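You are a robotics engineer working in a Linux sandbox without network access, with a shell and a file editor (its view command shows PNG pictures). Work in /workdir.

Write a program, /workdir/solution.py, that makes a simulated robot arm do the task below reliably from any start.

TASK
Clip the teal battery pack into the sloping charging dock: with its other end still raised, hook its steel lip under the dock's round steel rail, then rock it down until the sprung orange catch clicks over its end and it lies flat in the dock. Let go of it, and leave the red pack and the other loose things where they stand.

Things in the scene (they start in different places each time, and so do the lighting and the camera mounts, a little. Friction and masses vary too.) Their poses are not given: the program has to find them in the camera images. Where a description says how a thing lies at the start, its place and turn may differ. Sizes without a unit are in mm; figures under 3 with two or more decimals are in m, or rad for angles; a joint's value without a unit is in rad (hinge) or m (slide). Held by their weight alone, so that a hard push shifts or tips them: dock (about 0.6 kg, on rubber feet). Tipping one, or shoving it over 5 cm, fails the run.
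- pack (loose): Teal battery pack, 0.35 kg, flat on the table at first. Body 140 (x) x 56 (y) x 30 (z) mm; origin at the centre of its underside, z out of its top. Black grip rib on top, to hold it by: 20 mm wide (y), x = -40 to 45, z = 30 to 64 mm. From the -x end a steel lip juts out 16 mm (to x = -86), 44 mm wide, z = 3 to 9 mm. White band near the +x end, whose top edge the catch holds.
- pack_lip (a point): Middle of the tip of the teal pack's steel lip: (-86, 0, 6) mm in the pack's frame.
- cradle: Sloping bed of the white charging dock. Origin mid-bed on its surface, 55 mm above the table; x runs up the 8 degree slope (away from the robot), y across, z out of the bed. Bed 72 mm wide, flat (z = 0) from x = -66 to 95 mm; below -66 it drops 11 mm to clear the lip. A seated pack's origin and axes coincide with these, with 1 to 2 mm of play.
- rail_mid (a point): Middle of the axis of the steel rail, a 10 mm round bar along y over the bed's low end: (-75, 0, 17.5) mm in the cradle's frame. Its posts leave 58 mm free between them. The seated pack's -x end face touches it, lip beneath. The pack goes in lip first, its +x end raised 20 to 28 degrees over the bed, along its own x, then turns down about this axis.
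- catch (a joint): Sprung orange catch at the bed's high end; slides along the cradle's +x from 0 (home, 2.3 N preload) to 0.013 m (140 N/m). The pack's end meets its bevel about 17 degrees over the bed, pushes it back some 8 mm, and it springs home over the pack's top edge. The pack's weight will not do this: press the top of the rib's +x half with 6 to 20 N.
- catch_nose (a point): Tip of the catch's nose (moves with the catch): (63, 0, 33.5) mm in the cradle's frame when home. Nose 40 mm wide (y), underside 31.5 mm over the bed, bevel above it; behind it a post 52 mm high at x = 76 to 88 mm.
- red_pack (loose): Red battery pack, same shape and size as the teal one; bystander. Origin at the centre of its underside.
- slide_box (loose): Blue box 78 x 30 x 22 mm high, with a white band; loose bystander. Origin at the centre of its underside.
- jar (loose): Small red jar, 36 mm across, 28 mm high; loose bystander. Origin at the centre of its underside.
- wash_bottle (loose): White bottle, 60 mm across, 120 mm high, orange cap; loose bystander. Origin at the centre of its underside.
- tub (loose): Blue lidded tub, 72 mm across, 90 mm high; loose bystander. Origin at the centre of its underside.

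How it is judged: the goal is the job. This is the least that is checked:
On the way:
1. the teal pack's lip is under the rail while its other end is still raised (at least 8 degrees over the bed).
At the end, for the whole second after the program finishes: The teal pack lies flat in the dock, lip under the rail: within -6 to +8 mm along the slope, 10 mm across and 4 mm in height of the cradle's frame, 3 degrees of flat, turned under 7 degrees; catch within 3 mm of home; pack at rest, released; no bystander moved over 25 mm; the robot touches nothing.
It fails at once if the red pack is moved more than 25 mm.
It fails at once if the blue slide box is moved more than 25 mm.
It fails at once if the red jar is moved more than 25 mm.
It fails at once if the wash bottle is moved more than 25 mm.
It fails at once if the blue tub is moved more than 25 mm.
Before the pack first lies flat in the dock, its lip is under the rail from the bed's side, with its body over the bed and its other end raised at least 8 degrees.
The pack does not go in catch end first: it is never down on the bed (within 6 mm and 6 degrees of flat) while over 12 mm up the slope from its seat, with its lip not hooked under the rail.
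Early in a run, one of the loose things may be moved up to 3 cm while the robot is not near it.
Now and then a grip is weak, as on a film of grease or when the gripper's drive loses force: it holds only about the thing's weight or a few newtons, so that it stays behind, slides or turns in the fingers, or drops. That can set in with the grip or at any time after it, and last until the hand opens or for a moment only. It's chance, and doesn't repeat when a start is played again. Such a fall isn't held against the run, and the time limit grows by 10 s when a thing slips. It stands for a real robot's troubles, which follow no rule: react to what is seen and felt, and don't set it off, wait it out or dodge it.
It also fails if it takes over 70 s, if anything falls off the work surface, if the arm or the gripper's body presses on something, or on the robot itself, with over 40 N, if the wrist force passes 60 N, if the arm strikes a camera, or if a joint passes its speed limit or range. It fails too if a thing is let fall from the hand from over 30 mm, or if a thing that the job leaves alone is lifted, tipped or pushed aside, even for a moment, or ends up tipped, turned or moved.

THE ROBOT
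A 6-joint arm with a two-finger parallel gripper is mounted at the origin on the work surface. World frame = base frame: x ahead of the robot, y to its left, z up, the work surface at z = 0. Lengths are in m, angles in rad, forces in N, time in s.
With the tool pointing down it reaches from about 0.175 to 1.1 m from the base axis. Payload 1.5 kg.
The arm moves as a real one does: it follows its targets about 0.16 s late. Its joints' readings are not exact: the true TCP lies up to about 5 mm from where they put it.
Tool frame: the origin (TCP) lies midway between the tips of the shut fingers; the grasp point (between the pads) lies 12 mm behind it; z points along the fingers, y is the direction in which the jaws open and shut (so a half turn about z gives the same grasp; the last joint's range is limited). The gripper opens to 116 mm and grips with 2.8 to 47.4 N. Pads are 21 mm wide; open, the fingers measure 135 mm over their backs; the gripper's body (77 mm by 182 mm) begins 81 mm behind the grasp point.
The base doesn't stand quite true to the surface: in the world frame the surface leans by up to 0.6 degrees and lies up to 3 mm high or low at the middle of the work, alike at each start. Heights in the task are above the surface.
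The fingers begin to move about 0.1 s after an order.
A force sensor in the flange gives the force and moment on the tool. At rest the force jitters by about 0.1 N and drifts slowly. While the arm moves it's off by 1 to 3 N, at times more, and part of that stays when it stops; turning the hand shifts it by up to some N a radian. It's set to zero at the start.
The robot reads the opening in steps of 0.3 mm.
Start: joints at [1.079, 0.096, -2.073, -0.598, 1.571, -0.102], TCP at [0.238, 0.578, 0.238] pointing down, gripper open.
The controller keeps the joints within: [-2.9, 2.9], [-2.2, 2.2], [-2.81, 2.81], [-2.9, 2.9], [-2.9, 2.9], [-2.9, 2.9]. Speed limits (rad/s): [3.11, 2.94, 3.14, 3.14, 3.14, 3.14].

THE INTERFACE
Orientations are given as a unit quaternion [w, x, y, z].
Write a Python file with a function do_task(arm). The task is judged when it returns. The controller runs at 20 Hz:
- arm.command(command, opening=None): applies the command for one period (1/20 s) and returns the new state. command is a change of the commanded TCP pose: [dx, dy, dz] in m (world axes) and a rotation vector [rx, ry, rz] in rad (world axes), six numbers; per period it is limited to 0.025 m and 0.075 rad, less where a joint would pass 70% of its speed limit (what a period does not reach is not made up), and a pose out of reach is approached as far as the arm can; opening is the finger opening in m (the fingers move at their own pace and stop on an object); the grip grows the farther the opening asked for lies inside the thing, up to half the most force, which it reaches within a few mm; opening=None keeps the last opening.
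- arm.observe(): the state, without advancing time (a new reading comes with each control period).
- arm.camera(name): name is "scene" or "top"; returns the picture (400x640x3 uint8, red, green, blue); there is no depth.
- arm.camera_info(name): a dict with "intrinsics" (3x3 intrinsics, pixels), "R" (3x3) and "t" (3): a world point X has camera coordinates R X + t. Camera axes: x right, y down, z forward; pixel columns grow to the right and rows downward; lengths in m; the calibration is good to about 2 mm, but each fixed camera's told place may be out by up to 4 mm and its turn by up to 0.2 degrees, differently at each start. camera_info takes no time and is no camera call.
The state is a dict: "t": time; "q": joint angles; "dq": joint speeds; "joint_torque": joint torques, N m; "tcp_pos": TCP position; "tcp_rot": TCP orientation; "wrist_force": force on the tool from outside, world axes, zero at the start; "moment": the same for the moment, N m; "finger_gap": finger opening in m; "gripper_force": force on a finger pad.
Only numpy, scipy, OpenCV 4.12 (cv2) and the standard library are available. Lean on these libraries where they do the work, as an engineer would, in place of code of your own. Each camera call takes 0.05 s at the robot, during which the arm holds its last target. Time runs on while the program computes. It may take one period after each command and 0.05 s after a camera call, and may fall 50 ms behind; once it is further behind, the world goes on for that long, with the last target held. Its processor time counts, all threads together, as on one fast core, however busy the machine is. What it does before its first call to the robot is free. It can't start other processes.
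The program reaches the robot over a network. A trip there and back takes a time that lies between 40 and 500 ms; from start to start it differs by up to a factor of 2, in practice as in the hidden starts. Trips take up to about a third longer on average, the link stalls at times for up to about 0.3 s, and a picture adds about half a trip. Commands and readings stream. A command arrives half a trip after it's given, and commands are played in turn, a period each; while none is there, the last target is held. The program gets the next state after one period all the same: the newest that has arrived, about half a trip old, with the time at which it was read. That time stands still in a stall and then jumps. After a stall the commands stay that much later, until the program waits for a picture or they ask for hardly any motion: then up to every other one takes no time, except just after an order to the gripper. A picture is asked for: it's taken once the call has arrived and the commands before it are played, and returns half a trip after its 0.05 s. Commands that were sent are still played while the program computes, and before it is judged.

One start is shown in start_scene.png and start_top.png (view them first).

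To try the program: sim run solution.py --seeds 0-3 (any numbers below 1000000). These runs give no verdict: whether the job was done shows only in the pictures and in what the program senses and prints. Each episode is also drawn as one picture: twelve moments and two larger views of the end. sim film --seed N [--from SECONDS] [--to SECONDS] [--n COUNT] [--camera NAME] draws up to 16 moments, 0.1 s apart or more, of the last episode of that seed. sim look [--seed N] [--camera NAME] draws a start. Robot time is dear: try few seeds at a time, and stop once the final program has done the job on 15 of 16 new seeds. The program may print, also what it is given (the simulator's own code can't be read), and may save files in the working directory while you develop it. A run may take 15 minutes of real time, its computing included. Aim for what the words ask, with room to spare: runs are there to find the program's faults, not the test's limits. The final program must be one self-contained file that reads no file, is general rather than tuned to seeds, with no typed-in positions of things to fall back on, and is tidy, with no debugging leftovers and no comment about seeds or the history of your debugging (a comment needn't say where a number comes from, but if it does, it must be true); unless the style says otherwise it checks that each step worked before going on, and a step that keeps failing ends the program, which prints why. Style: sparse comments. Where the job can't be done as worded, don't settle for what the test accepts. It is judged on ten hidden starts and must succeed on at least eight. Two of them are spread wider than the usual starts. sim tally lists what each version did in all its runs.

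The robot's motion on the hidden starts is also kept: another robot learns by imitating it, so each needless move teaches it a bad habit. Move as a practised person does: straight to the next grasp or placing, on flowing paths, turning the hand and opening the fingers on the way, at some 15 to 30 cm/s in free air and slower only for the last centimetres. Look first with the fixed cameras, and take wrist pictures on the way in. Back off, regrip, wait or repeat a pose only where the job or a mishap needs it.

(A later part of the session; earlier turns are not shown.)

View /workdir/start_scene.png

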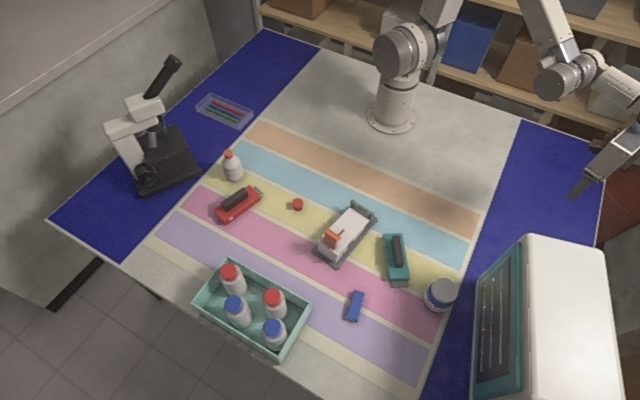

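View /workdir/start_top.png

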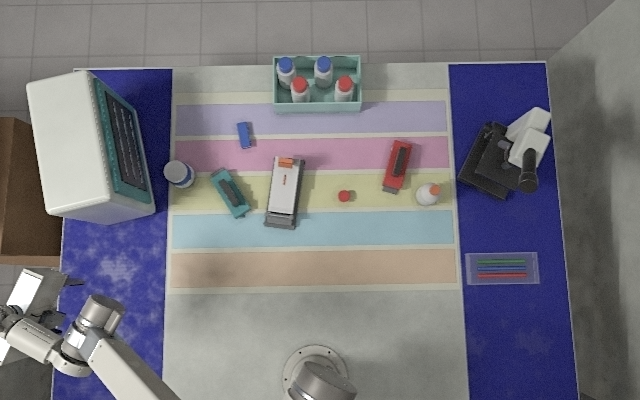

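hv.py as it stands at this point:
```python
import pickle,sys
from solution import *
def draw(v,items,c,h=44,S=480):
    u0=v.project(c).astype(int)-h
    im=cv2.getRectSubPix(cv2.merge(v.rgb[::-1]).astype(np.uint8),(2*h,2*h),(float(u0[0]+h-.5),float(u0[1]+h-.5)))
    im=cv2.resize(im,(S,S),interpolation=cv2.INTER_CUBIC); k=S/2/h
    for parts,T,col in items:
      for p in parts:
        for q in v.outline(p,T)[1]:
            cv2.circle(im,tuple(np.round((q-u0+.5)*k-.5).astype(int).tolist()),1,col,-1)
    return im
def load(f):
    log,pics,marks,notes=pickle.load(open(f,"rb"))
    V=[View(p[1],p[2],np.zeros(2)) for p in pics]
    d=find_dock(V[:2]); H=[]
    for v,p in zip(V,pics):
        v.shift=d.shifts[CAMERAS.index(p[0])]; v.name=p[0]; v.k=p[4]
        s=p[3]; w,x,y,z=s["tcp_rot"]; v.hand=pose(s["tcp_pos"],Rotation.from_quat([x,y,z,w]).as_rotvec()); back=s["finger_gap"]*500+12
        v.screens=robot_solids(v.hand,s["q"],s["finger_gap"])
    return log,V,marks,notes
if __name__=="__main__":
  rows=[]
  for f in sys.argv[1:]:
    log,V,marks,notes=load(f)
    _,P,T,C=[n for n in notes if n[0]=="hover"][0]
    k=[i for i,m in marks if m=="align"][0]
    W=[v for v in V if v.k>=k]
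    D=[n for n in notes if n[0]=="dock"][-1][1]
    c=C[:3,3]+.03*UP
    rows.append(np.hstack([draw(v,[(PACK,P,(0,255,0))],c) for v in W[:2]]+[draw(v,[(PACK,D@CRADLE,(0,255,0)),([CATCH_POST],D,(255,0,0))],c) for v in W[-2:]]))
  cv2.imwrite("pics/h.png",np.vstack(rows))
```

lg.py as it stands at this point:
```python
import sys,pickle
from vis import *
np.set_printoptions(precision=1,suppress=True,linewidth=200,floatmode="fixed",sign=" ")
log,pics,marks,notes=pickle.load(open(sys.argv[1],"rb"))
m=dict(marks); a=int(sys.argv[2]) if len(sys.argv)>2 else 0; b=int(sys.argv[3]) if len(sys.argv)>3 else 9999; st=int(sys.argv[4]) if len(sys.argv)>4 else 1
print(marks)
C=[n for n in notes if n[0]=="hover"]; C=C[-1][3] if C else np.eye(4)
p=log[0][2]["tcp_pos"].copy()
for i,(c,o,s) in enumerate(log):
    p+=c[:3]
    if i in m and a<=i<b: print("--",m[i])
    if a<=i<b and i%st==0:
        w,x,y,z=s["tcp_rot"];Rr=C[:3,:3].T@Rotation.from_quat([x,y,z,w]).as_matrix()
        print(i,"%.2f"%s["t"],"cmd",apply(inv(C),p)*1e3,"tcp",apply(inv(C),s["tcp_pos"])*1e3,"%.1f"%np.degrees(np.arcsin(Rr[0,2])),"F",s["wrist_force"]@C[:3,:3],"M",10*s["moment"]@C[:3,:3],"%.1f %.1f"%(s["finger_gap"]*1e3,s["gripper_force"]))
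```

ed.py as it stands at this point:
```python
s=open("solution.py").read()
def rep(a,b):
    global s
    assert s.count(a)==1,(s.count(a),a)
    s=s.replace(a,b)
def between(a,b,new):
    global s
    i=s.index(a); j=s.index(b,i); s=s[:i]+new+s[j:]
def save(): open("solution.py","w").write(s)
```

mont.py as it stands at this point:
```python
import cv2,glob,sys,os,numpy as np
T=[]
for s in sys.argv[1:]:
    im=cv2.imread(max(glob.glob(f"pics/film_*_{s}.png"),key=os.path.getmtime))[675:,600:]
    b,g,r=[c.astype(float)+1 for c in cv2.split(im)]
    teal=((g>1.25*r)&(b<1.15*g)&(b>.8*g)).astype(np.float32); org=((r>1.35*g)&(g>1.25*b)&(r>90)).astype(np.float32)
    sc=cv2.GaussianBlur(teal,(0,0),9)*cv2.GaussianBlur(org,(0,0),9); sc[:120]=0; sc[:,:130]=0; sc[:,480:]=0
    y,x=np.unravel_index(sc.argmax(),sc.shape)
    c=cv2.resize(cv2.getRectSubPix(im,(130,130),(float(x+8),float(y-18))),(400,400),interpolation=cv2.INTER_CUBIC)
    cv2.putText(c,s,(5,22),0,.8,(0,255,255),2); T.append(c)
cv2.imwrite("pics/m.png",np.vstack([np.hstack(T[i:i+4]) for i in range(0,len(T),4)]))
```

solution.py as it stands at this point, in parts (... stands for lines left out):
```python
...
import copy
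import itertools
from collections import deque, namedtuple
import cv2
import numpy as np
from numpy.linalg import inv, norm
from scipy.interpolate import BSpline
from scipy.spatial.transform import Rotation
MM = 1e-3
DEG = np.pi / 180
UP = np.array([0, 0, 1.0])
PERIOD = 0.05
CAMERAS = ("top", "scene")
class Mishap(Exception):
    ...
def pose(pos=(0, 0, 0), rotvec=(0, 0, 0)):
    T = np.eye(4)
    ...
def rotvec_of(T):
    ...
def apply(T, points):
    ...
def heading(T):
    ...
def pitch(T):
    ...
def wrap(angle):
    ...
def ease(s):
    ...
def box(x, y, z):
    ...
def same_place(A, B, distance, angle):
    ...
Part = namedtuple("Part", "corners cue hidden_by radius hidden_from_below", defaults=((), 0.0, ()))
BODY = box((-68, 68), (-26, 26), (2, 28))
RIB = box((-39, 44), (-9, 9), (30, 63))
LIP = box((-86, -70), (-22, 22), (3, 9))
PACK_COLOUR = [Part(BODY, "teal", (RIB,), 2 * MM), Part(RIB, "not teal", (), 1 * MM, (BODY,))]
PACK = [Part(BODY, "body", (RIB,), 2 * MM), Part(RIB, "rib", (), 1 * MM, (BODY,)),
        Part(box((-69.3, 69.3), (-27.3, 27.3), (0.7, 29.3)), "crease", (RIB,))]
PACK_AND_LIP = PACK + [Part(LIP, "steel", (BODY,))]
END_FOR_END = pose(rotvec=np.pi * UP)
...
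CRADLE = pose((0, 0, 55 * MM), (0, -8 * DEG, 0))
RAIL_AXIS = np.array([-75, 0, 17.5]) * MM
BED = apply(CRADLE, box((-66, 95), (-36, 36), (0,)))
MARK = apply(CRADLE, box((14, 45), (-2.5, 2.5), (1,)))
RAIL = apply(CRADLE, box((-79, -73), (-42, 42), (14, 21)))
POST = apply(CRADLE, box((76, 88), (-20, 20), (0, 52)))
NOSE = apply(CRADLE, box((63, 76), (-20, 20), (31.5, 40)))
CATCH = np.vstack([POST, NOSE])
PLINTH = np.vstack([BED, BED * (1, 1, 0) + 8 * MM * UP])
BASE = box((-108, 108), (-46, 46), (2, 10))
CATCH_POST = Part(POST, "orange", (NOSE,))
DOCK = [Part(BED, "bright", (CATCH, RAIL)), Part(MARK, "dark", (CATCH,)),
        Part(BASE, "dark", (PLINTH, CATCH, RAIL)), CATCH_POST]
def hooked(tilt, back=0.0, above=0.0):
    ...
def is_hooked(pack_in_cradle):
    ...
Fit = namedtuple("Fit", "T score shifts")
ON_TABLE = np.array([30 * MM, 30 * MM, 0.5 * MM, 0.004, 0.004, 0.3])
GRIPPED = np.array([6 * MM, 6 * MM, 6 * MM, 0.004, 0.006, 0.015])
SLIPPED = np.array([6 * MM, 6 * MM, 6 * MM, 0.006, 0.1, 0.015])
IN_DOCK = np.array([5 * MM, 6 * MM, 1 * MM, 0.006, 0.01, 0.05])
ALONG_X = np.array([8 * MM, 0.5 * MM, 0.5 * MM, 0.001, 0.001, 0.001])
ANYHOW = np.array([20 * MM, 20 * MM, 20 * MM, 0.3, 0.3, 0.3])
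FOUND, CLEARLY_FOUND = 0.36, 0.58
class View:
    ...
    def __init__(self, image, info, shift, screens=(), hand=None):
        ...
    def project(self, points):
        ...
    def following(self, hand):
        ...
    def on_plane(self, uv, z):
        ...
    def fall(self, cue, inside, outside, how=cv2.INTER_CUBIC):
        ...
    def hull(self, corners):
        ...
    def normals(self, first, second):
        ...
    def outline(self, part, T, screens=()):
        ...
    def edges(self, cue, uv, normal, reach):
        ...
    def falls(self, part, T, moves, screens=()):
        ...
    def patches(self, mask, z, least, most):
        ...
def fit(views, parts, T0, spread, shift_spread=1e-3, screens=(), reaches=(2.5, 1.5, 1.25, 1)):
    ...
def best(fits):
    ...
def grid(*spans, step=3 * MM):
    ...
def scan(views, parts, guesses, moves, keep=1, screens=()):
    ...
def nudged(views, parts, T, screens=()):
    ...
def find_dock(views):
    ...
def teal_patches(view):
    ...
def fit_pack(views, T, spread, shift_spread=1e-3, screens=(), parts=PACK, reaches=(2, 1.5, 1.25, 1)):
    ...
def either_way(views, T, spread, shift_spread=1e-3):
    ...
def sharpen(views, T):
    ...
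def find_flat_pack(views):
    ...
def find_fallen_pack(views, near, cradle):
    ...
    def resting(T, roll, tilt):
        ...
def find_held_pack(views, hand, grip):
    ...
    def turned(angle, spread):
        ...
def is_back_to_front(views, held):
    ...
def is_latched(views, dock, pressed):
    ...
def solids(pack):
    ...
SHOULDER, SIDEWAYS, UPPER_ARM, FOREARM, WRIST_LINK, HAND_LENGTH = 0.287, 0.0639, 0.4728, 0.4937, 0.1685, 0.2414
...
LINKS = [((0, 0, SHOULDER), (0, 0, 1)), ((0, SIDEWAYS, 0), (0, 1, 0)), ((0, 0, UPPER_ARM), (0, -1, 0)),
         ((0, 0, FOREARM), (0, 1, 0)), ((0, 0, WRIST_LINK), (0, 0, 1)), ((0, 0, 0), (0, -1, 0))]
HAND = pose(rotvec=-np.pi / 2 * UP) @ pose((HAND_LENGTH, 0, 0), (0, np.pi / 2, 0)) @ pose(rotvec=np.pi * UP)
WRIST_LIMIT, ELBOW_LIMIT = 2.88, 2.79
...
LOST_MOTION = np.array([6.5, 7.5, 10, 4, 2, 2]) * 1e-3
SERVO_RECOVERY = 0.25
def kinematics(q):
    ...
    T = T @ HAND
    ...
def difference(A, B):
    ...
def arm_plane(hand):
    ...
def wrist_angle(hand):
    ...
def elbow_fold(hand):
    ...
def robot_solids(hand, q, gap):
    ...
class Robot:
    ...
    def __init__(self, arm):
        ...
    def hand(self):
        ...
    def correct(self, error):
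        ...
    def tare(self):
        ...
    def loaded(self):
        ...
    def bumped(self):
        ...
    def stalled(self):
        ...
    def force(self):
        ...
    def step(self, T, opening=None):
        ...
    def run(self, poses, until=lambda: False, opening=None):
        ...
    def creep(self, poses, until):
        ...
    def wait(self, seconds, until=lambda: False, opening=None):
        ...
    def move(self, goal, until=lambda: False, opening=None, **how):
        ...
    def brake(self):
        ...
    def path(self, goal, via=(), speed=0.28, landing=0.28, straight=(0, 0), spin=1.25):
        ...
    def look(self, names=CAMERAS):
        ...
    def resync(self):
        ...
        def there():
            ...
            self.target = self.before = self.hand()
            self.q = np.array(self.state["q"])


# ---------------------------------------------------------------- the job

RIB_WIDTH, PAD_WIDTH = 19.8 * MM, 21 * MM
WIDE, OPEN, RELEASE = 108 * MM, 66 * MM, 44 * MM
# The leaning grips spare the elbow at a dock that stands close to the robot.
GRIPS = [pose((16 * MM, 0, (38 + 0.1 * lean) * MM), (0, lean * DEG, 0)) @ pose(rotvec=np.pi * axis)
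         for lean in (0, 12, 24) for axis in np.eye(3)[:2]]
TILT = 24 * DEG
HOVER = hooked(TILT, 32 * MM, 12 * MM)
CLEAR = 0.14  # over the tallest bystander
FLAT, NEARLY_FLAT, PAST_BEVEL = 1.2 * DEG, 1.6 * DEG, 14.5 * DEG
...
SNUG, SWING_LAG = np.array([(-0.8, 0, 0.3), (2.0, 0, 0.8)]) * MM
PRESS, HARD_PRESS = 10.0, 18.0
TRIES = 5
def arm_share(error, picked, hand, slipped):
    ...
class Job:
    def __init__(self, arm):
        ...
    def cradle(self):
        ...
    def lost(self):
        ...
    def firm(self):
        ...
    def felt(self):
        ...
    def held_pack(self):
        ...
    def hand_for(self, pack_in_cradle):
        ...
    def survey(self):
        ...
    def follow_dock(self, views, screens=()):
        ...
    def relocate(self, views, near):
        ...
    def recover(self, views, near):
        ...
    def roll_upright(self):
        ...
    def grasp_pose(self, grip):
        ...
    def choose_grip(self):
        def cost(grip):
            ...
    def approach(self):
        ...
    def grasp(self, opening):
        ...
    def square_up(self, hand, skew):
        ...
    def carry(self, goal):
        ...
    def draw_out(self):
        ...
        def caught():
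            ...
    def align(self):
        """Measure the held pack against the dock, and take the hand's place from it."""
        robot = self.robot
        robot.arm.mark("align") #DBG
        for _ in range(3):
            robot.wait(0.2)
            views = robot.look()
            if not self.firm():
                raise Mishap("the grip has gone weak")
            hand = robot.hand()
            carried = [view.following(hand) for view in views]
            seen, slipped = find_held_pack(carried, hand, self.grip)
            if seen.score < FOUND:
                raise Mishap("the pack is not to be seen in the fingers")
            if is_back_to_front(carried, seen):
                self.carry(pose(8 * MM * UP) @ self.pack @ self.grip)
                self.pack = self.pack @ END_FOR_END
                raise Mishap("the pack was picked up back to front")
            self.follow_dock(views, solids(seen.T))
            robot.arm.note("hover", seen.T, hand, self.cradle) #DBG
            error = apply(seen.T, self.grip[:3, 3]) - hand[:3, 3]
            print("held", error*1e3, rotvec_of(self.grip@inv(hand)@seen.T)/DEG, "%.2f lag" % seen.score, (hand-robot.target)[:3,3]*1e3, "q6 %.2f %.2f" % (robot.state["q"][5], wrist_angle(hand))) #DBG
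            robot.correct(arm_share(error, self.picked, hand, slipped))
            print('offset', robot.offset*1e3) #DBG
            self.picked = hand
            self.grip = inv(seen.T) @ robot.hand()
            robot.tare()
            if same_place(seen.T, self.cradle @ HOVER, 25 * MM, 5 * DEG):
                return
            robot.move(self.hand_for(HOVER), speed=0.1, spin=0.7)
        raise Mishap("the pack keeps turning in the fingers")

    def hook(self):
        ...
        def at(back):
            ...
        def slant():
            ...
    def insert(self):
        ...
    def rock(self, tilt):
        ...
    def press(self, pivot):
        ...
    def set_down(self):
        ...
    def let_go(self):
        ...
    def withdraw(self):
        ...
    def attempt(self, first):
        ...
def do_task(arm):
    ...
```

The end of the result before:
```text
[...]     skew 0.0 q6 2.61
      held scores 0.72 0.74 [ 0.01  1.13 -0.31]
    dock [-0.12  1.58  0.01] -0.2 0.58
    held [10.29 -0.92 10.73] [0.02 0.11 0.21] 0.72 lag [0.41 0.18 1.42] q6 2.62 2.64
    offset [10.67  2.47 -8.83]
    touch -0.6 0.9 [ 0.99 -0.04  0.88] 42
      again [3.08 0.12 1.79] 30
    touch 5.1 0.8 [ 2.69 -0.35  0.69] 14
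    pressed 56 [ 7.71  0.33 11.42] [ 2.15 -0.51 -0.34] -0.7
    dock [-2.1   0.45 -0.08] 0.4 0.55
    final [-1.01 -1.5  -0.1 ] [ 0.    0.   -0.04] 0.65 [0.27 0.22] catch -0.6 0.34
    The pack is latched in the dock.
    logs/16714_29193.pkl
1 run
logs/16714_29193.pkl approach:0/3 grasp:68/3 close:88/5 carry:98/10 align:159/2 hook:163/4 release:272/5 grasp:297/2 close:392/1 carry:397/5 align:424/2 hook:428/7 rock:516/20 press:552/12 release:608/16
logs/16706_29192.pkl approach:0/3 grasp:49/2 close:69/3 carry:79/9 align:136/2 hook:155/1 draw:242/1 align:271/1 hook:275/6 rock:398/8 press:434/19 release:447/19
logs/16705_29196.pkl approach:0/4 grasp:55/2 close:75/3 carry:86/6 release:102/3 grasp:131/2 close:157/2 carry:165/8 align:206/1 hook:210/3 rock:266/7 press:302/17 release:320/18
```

```bash
cd /workdir && cat > h6.py <<'E'
import hv,sys
from solution import *
np.set_printoptions(precision=1,suppress=True,linewidth=200,floatmode="fixed",sign=" ")
rows=[]
for f in sys.argv[1:]:
  log,V,marks,notes=hv.load(f); H=[n for n in notes if n[0]=="hover"]
  k=[i for i,m in marks if m=="align"][0]; W=[v for v in V if v.k>=k]
  for j,(_,P,hand,C) in enumerate(H[:3]):
    U=W[2*j:2*j+2]; hand=U[1].hand
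    g=min(GRIPS[:2],key=lambda g:norm(rotvec_of(inv(P@g)@hand))); N=hand@inv(g)
    fs=[fit_pack(U,pose(m)@N,GRIPPED,0.7,reaches=(2.5,2,1.5,1.25,1)) for m in grid(18*MM,0,18*MM,step=6*MM)]
    fs.sort(key=lambda f:-f.score); out=[]
    for x in fs:
        if all(norm(x.T[:3,3]-y.T[:3,3])>.004 for y in out): out.append(x)
    print("used",(P-N)[:3,3]*1e3,*["| %.2f %s"%(x.score,(x.T-N)[:3,3]*1e3) for x in out[:4]])
    rows.append(np.hstack([hv.draw(v,[(PACK,T,(0,255,0))],N[:3,3]+.03*UP,h=40,S=400) for T in (P,pose((-.0026,.003,-.005))@N) for v in U]))
cv2.imwrite("pics/h.png",np.vstack(rows))
E
python h6.py logs/16706_29192.pkl logs/16353_9486.pkl; python lg.py logs/16706_29192.pkl 80 140 5
```

View /workdir/pics/h.png

```text
used [-19.0   1.9 -20.4] | 0.56 [-19.1   1.2 -19.3] | 0.53 [-16.5   0.1 -11.8] | 0.52 [-13.6  -0.1  -5.7] | 0.47 [-10.3  -0.5   2.2]
used [-16.3   1.0 -13.2] | 0.61 [-16.1   0.3  -9.6] | 0.60 [-16.6   0.9 -14.8] | 0.55 [-12.1   0.6  -5.7] | 0.54 [-11.6   0.0  -0.8]
used [-16.6   1.2 -15.8] | 0.63 [-16.3   0.5 -11.7] | 0.55 [-11.4   0.3  -2.5] | 0.48 [-21.4  -3.7   5.2] | 0.45 [-7.1  0.0  5.7]
used [-0.3  3.4 -5.8] | 0.61 [-0.8  2.8 -3.9] | 0.58 [-0.9  3.4 -9.4] | 0.53 [ 4.7  2.5  7.6] | 0.51 [ 4.2  3.1  2.5]
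[(0, 'approach'), (49, 'grasp'), (69, 'close'), (79, 'carry'), (136, 'align'), (155, 'hook'), (242, 'draw'), (271, 'align'), (275, 'hook'), (398, 'rock'), (434, 'press'), (447, 'release')]
80 5.59 cmd [-135.6 -177.6    5.9] tcp [-134.0 -177.6    4.0] -7.8 F [-2.7 -1.7  5.0] M [-3.4  3.8  0.4] 21.0 22.8
85 5.85 cmd [-125.4 -175.2   63.5] tcp [-134.0 -177.4    4.1] -7.8 F [-1.7  0.0 -2.4] M [-0.5 -0.3  0.1] 21.0 22.8
90 6.10 cmd [-108.6 -164.3  117.8] tcp [-136.2 -175.1   36.9] -9.0 F [-2.4 -0.1 -3.7] M [ 0.9  0.8 -0.2] 21.0 22.8
95 6.35 cmd [ -90.6 -146.3  138.8] tcp [-119.6 -166.5   97.8] -8.9 F [-1.6  0.4 -2.5] M [ 0.7  0.1 -0.1] 21.0 22.8
100 6.48 cmd [ -72.9 -125.6  140.4] tcp [-109.6 -159.3  118.5] -9.1 F [-2.2 -0.2 -2.8] M [ 0.2  0.1  0.1] 21.0 22.8
105 6.85 cmd [ -56.8 -106.6  141.3] tcp [ -88.2 -137.5  137.4] -8.1 F [-1.8 -0.5 -3.3] M [-1.3 -0.3  0.6] 21.0 22.8
110 7.09 cmd [-40.9 -88.0 142.2] tcp [ -76.8 -122.3  137.7] -6.0 F [-1.9 -0.8 -2.9] M [-1.7  0.5  0.6] 21.0 22.8
115 7.32 cmd [-24.4 -68.5 143.2] tcp [ -55.9 -106.4  142.8] -1.2 F [-0.4 -1.1 -3.4] M [-2.5  0.7  0.4] 21.0 22.8
120 7.58 cmd [ -5.7 -46.4 144.3] tcp [-40.1 -87.1 143.2] 5.2 F [-1.5 -0.6 -3.7] M [-3.3  2.6  0.6] 21.0 22.8
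125 7.84 cmd [ 19.3 -16.2 141.0] tcp [-22.6 -66.2 143.8] 12.5 F [-1.0 -0.9 -2.7] M [-2.8  4.2  0.5] 21.0 22.8
130 8.10 cmd [ 28.2  -0.4 109.3] tcp [ -9.1 -43.3 140.0] 18.4 F [-2.8 -2.2 -3.7] M [-1.9  6.5  0.3] 21.0 22.7
135 8.35 cmd [  27.2    0.0  100.0] tcp [ 15.8 -12.0 132.3] 22.7 F [-0.5 -0.3 -0.6] M [ 0.8  5.3  0.3] 21.0 22.8
-- align
```

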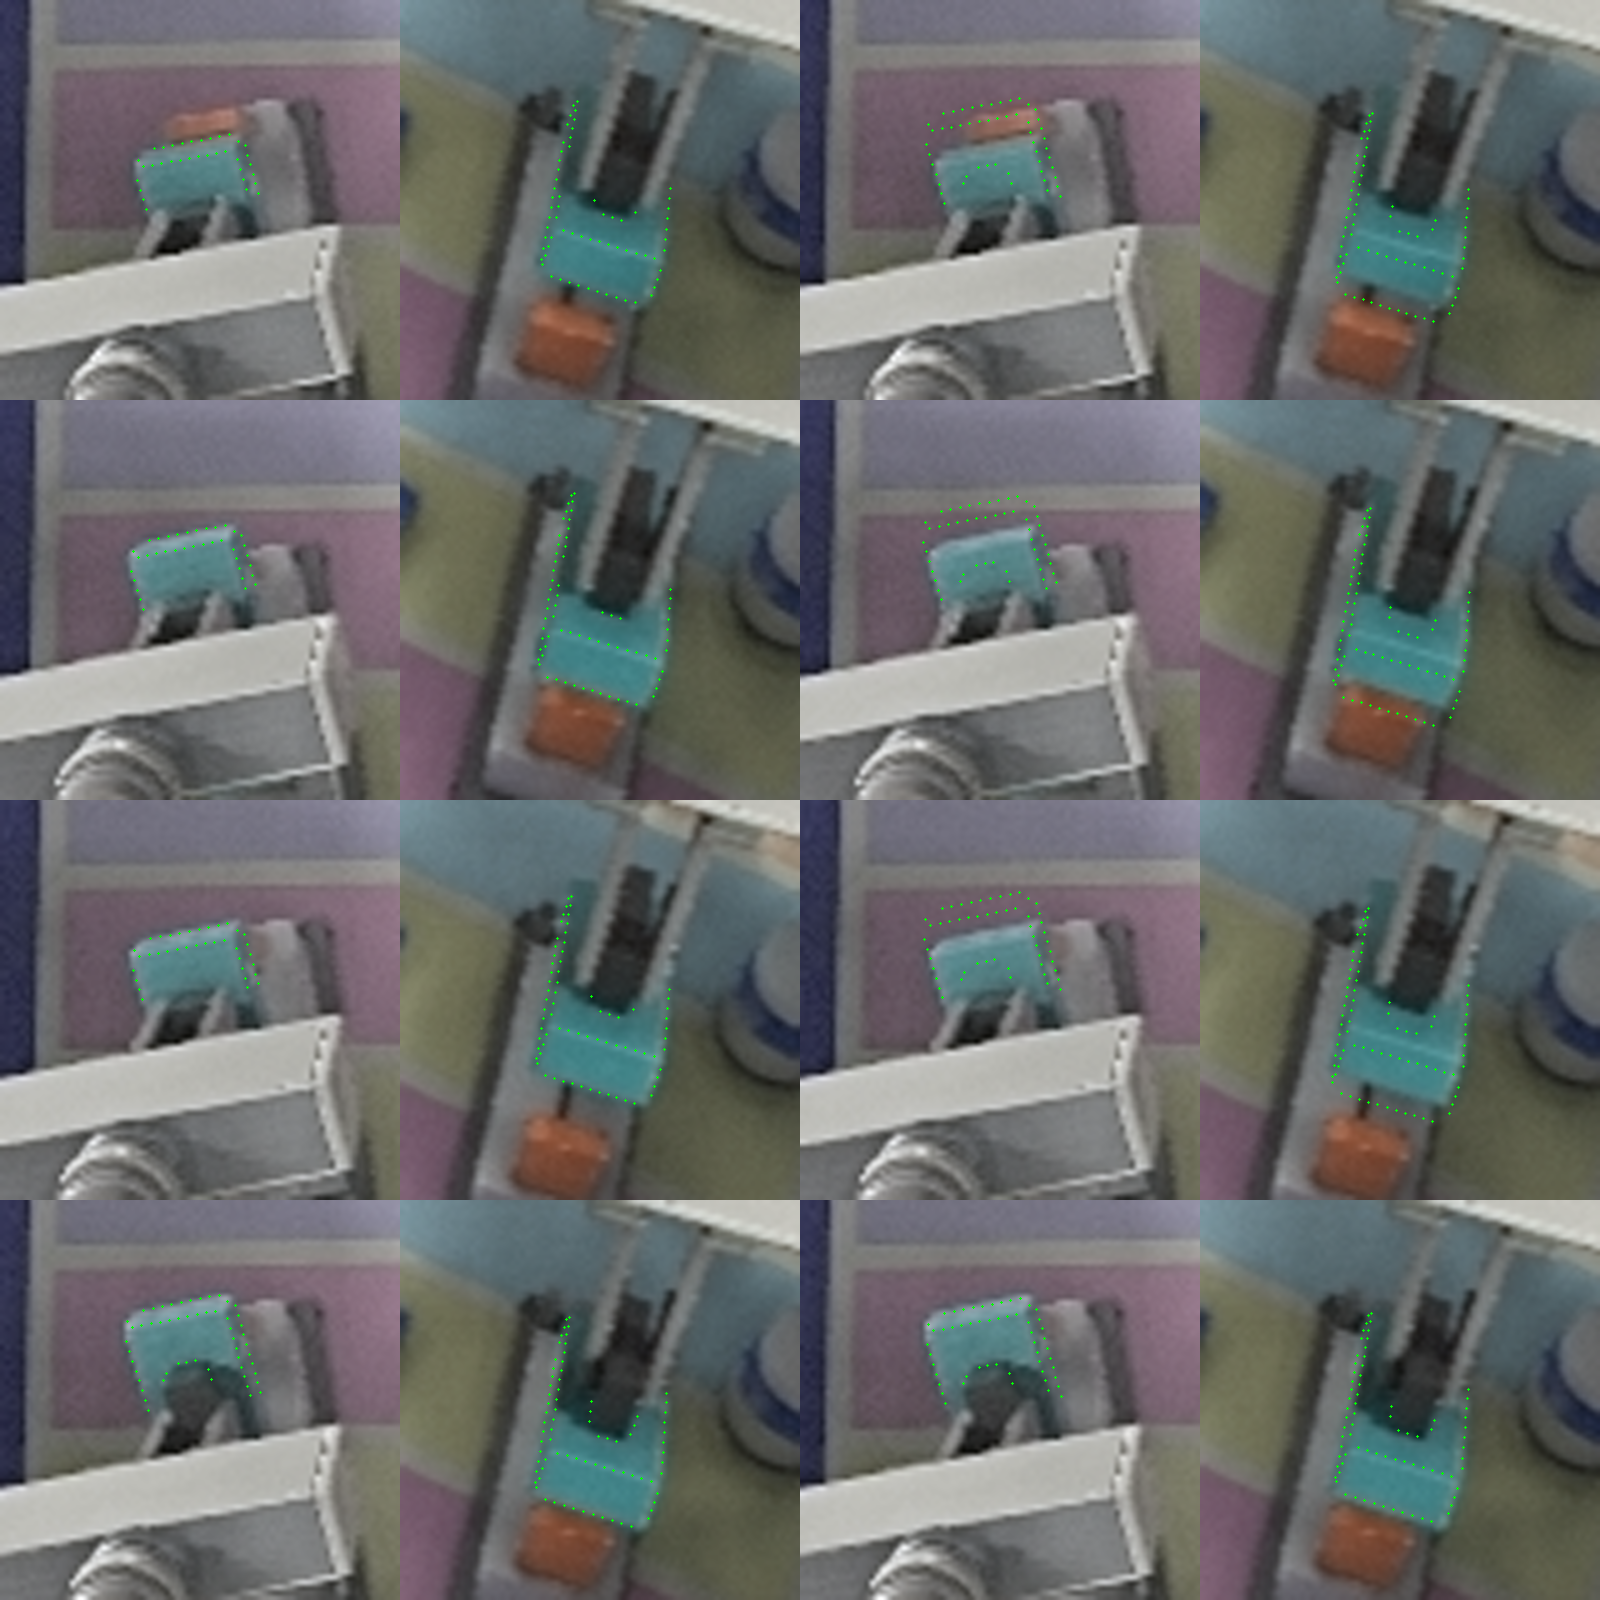

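```bash
cd /workdir && cat > h7.py <<'E'
import hv,sys
from solution import *
log,V,marks,notes=hv.load("logs/16353_9486.pkl")
P=find_flat_pack(V[:2]).T; print(P[:3,3],heading(P)/DEG,[(v.name,v.k) for v in V[:6]],[round(log[k][2]["t"],2) for k in (48,60,69,79)])
cv2.imwrite("pics/h.png",np.hstack([hv.draw(V[i],[(PACK_AND_LIP,P,(0,255,0))],P[:3,3]+.02*UP,h=40,S=400) for i in (0,1,2,4)]))
for k in range(30,80,5): print(k,round(log[k][2]["t"],2),round(norm(log[k][2]["tcp_pos"]-P[:3,3]),3))
E
python h7.py; sim film --seed 306 --from 3.4 --to 5.6 --n 12 --camera scene; cp $(ls -t pics/part_*306.png | head -1) pics/p.png
```

View /workdir/pics/h.png

View /workdir/pics/p.png

```text
[ 4.75487937e-01  7.17604075e-02 -1.42331564e-04] 127.82198357328011 [('top', 0), ('scene', 0), ('scene', 49), ('top', 119), ('scene', 119), ('top', 190)] [3.48, 4.6, 5.05, 5.54]
30 2.58 0.403
35 2.83 0.354
40 3.08 0.304
45 3.33 0.256
50 4.08 0.163
55 4.35 0.161
60 4.6 0.139
65 4.84 0.083
70 5.1 0.05
75 5.34 0.043
picture: /workdir/pics/part_8_306.png
```

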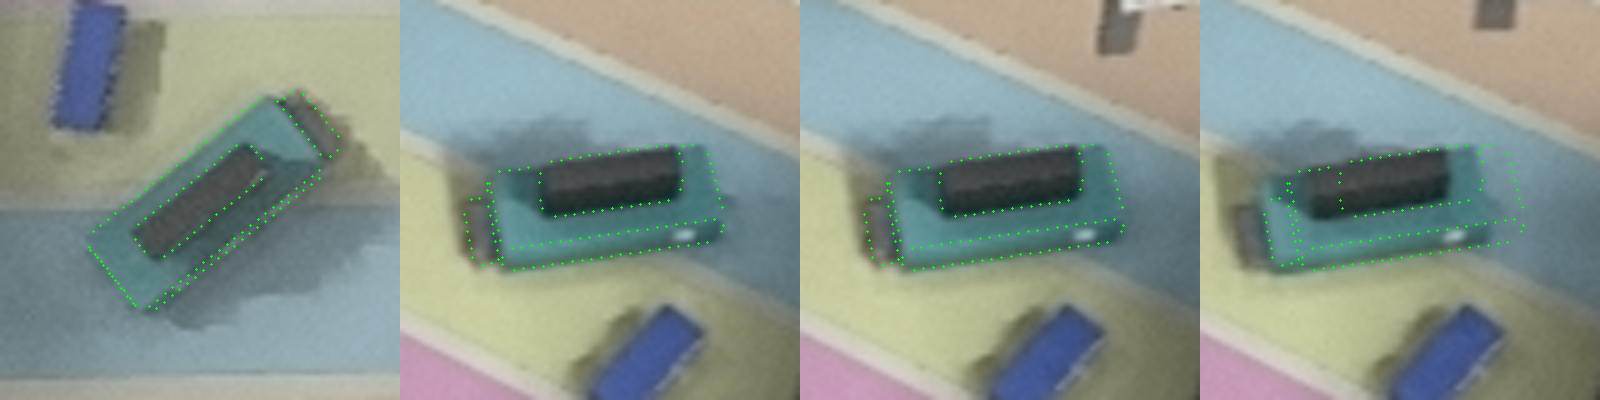

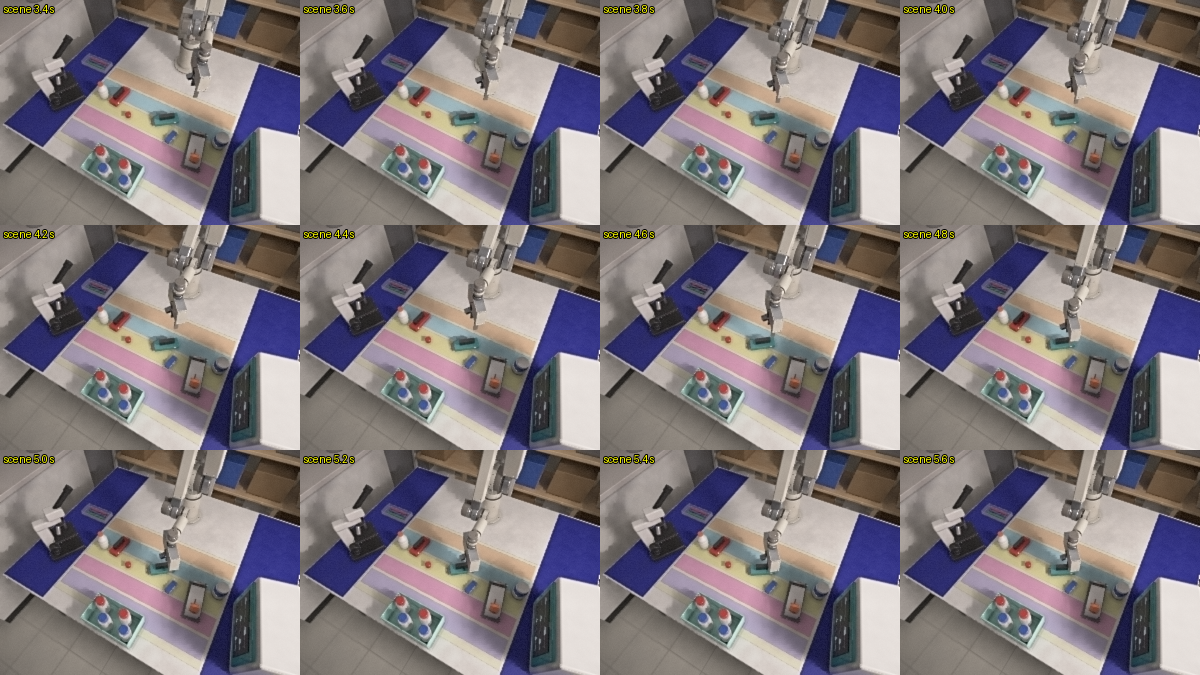

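```bash
cd /workdir && cp dev.py solution.py && cat > e16.py <<'E'
from ed import *
rep("108 * MM, 66 * MM, 44 * MM","108 * MM, 84 * MM, 44 * MM")
rep("arm_share(error, self.picked, hand, slipped))","arm_share(error, self.picked, hand, slipped or norm(error) > 14 * MM))")
save()
E
python e16.py; cp solution.py dev.py; grep -v '#DBG' dev.py > solution.py; awk 'length>120' solution.py; grep -n "forget_bump\|DBG\|seed" solution.py; md5sum solution.py; sim run solution.py --seeds 600-603 | grep -v drawn; sim run solution.py --seeds 604-607 | grep -v drawn; python mont.py 600 601 602 603 604 605 606 607
```

View /workdir/pics/m.png

```text
b038d6d3c6d064c3540a6649126bb2ac  solution.py
seed 600: ran (19.63 s, 0.9 s of it while the program computed)
  peaks (forces smoothed over 0.04 s; joint_speed as a share of its limit): {'wrist_N': 9.23, 'joint_speed': 0.44}
  printed:
    The pack is latched in the dock.
seed 601: ran (19.44 s, 0.98 s of it while the program computed)
  peaks (forces smoothed over 0.04 s; joint_speed as a share of its limit): {'wrist_N': 24.9, 'joint_speed': 0.32}
  printed:
    The pack is latched in the dock.
seed 602: ran (19.64 s, 0.96 s of it while the program computed)
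  peaks (forces smoothed over 0.04 s; joint_speed as a share of its limit): {'wrist_N': 24.22, 'joint_speed': 0.4}
  printed:
    The pack is latched in the dock.
seed 603: ran (18.17 s, 0.94 s of it while the program computed)
  peaks (forces smoothed over 0.04 s; joint_speed as a share of its limit): {'wrist_N': 20.4, 'joint_speed': 0.34}
  printed:
    The pack is latched in the dock.
4 run
seed 604: ran (19.52 s, 0.9 s of it while the program computed)
  peaks (forces smoothed over 0.04 s; joint_speed as a share of its limit): {'wrist_N': 8.12, 'joint_speed': 0.42}
  printed:
    The pack is latched in the dock.
seed 605: ran (20.2 s, 1.07 s of it while the program computed)
  peaks (forces smoothed over 0.04 s; joint_speed as a share of its limit): {'wrist_N': 18.36, 'joint_speed': 0.32}
  printed:
    The pack is latched in the dock.
seed 606: ran (17.47 s, 0.92 s of it while the program computed)
  peaks (forces smoothed over 0.04 s; joint_speed as a share of its limit): {'wrist_N': 16.73, 'joint_speed': 0.29}
  printed:
    The pack is latched in the dock.
seed 607: ran (17.32 s, 0.92 s of it while the program computed)
  peaks (forces smoothed over 0.04 s; joint_speed as a share of its limit): {'wrist_N': 23.53, 'joint_speed': 0.29}
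  printed:
    The pack is latched in the dock.
4 run
```

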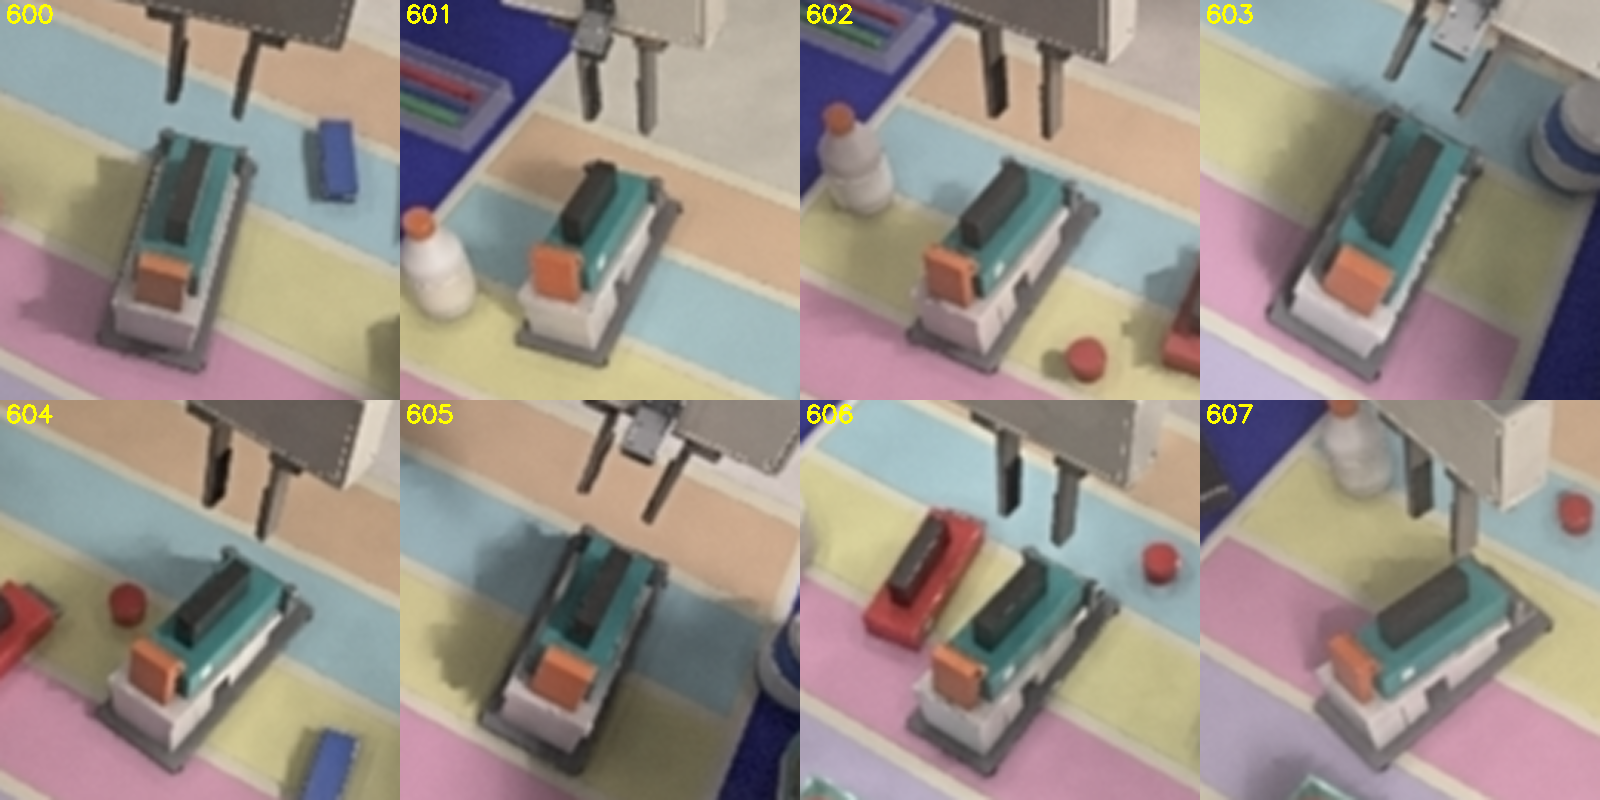

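```bash
cd /workdir && sim run solution.py --seeds 608-611 | grep -v drawn; sim run solution.py --seeds 612-615 | grep -v drawn; python mont.py 608 609 610 611 612 613 614 615; cat > se.py <<'E'
import cv2,glob,os,numpy as np
T=[]
for s in range(600,616):
    im=cv2.imread(max(glob.glob(f"pics/film_*_{s}.png"),key=os.path.getmtime))
    a=im[0:225,0:300][60:200,50:260]; b=im[450:675,900:1200][60:200,50:260]
    T.append(cv2.resize(np.hstack([a,b]),None,fx=1.3,fy=1.3,interpolation=cv2.INTER_CUBIC)); cv2.putText(T[-1],str(s),(3,16),0,.6,(0,255,255),2)
T+=[T[0]*0]*2
cv2.imwrite("pics/se.png",np.vstack([np.hstack(T[i:i+3]) for i in range(0,18,3)]))
E
python se.py
```

View /workdir/pics/m.png

View /workdir/pics/se.png

```text
seed 608: ran (18.42 s, 0.92 s of it while the program computed)
  peaks (forces smoothed over 0.04 s; joint_speed as a share of its limit): {'wrist_N': 38.82, 'joint_speed': 0.31}
  printed:
    The pack is latched in the dock.
seed 609: ran (24.97 s, 0.99 s of it while the program computed)
  peaks (forces smoothed over 0.04 s; joint_speed as a share of its limit): {'wrist_N': 8.04, 'joint_speed': 0.35}
  printed:
    The pack is latched in the dock.
seed 610: ran (17.56 s, 0.92 s of it while the program computed)
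  peaks (forces smoothed over 0.04 s; joint_speed as a share of its limit): {'wrist_N': 11.64, 'joint_speed': 0.38}
  printed:
    The pack is latched in the dock.
seed 611: ran (18.99 s, 1.02 s of it while the program computed)
  peaks (forces smoothed over 0.04 s; joint_speed as a share of its limit): {'wrist_N': 9.37, 'joint_speed': 0.23}
  printed:
    The pack is latched in the dock.
4 run
seed 612: ran (20.65 s, 0.87 s of it while the program computed)
  peaks (forces smoothed over 0.04 s; joint_speed as a share of its limit): {'wrist_N': 18.19, 'joint_speed': 0.35}
  printed:
    The pack is latched in the dock.
seed 613: ran (18.12 s, 0.92 s of it while the program computed)
  peaks (forces smoothed over 0.04 s; joint_speed as a share of its limit): {'wrist_N': 8.49, 'joint_speed': 0.33}
  printed:
    The pack is latched in the dock.
seed 614: ran (18.92 s, 0.96 s of it while the program computed)
  peaks (forces smoothed over 0.04 s; joint_speed as a share of its limit): {'wrist_N': 11.95, 'joint_speed': 0.39}
  printed:
    The pack is latched in the dock.
seed 615: ran (18.14 s, 1.02 s of it while the program computed)
  peaks (forces smoothed over 0.04 s; joint_speed as a share of its limit): {'wrist_N': 20.96, 'joint_speed': 0.23}
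  printed:
    The pack is latched in the dock.
4 run
```

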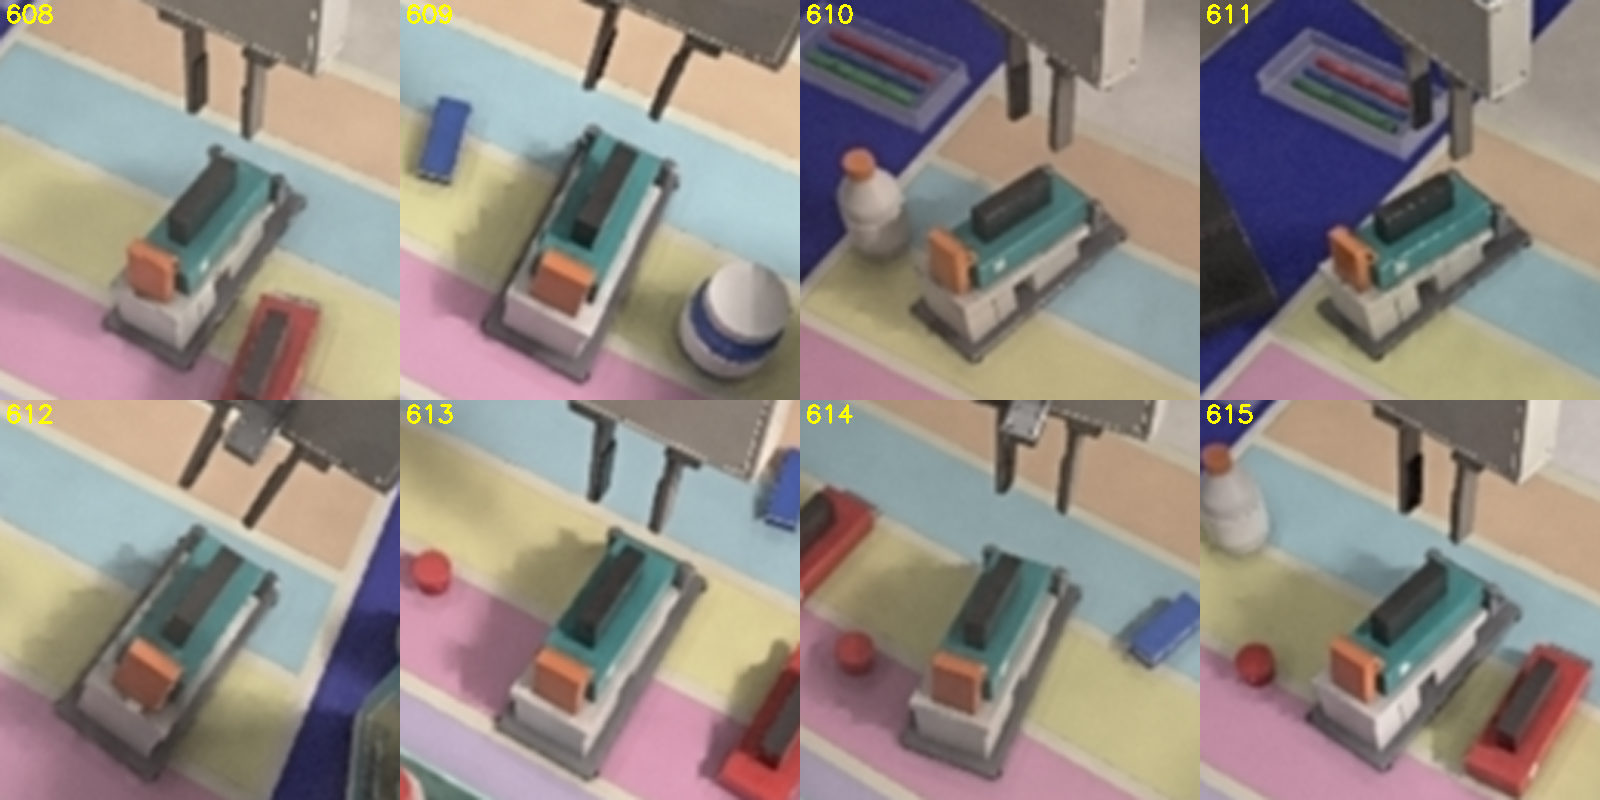

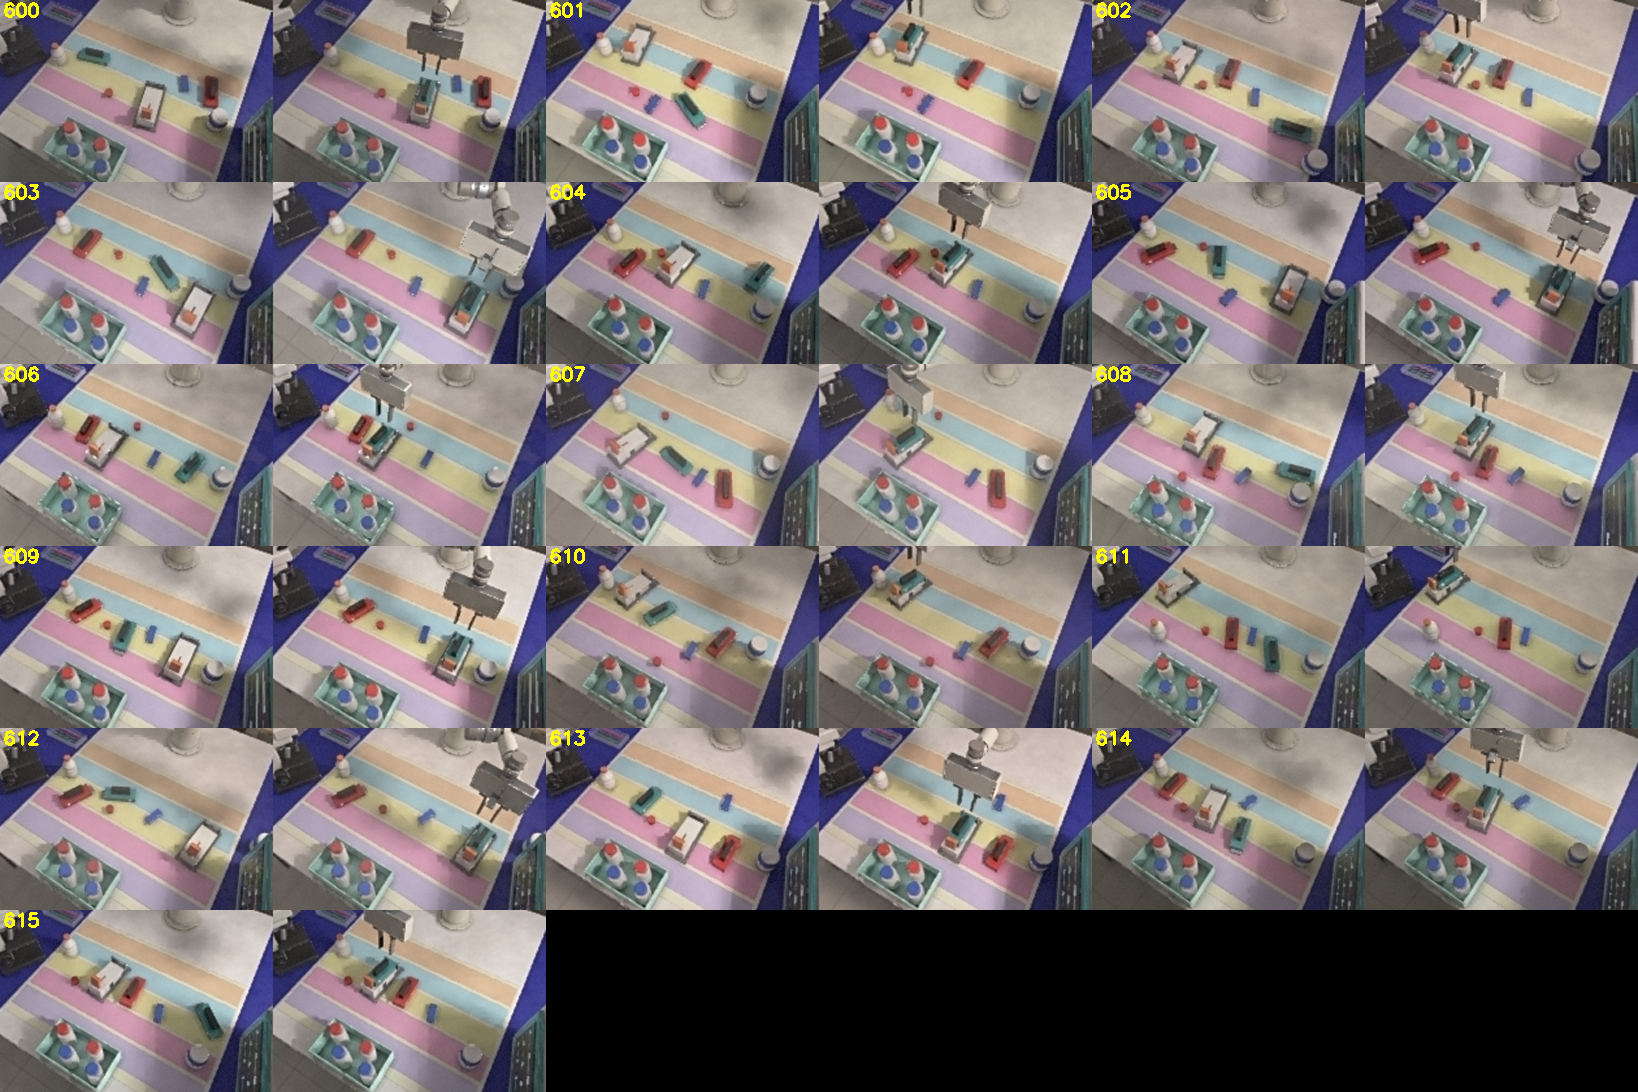

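```bash
cd /workdir && md5sum solution.py; sim tally | tail -25; grep -n "^import\|^from\|print(" solution.py; grep -n "#" solution.py | grep -v -- "----"
```

```text
b038d6d3c6d064c3540a6649126bb2ac  solution.py
versions 1-27: 65 runs
version 28, t.py: 3 runs, on seeds 9,11,100; peak wrist force 39 N, highest fall 0 mm, largest shift of a thing to be left alone 0 mm
version 29, cap.py: 24 runs, on seeds 200-223; peak wrist force 0 N, highest fall 0 mm, largest shift of a thing to be left alone 0 mm
version 30, t.py: 4 runs, on seeds 11,100,304,306; peak wrist force 33 N, highest fall 2 mm, largest shift of a thing to be left alone 0 mm
version 31, f1.py: 1 runs, on seeds 13; peak wrist force 29 N, highest fall 0 mm, largest shift of a thing to be left alone 0 mm
version 32, solution.py: 8 runs, on seeds 300-307; peak wrist force 37 N, highest fall 6 mm, largest shift of a thing to be left alone 0 mm
version 33, solution.py: 8 runs, on seeds 400-407; peak wrist force 40 N, highest fall 0 mm, largest shift of a thing to be left alone 0 mm
version 34, solution.py: 8 runs, on seeds 500-507; peak wrist force 72 N, highest fall 0 mm, largest shift of a thing to be left alone 0 mm
version 35, t.py: 1 runs, on seeds 506; peak wrist force 20 N, highest fall 0 mm, largest shift of a thing to be left alone 0 mm
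version 36, f13.py: 1 runs, on seeds 13; peak wrist force 22 N, highest fall 0 mm, largest shift of a thing to be left alone 0 mm
version 37, f306.py: 1 runs, on seeds 306; peak wrist force 18 N, highest fall 0 mm, largest shift of a thing to be left alone 0 mm
version 38, f506.py: 1 runs, on seeds 506; peak wrist force 16 N, highest fall 8 mm, largest shift of a thing to be left alone 0 mm
version 39, solution.py as it stands: 16 runs, on seeds 600-615; peak wrist force 39 N, highest fall 0 mm, largest shift of a thing to be left alone 0 mm
7:import copy
8:import itertools
9:from collections import deque, namedtuple
11:import cv2
12:import numpy as np
13:from numpy.linalg import inv, norm
14:from scipy.interpolate import BSpline
15:from scipy.spatial.transform import Rotation
872:            print("The rail was not found; drawing back for another look.")
974:                print(f"Attempt {attempt + 1}: {mishap}.")
980:                print("The pack is latched in the dock.")
983:                print(f"Attempt {attempt + 1}: the pack does not look latched.")
985:        print(f"Stopped: the pack is still not latched after {TRIES} attempts.")
987:        print(f"Stopped: {mishap}.")
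70:# A convex part whose outline shows as a fall of `cue` from its inside to its outside.
82:# The dock's frame lies on the table, under the cradle's origin.
385:# Each joint's place in the link before it and its axis; then the hand on the last link.
390:# Friction holds a reversing joint back by this angle. The servo makes it up, but only in slow, free motion.
580:# The leaning grips spare the elbow at a dock that stands close to the robot.
585:CLEAR = 0.14  # over the tallest bystander
587:# A pack that leaves the rail while it turns may stick on the catch, and the arm trails the wrist in a swing.
745:            # A propped pack is placed less surely, so the fingers feel their way down to it.
856:            # Too low if the bed pushes up; otherwise too high, with the lip's tip against the rail.
```

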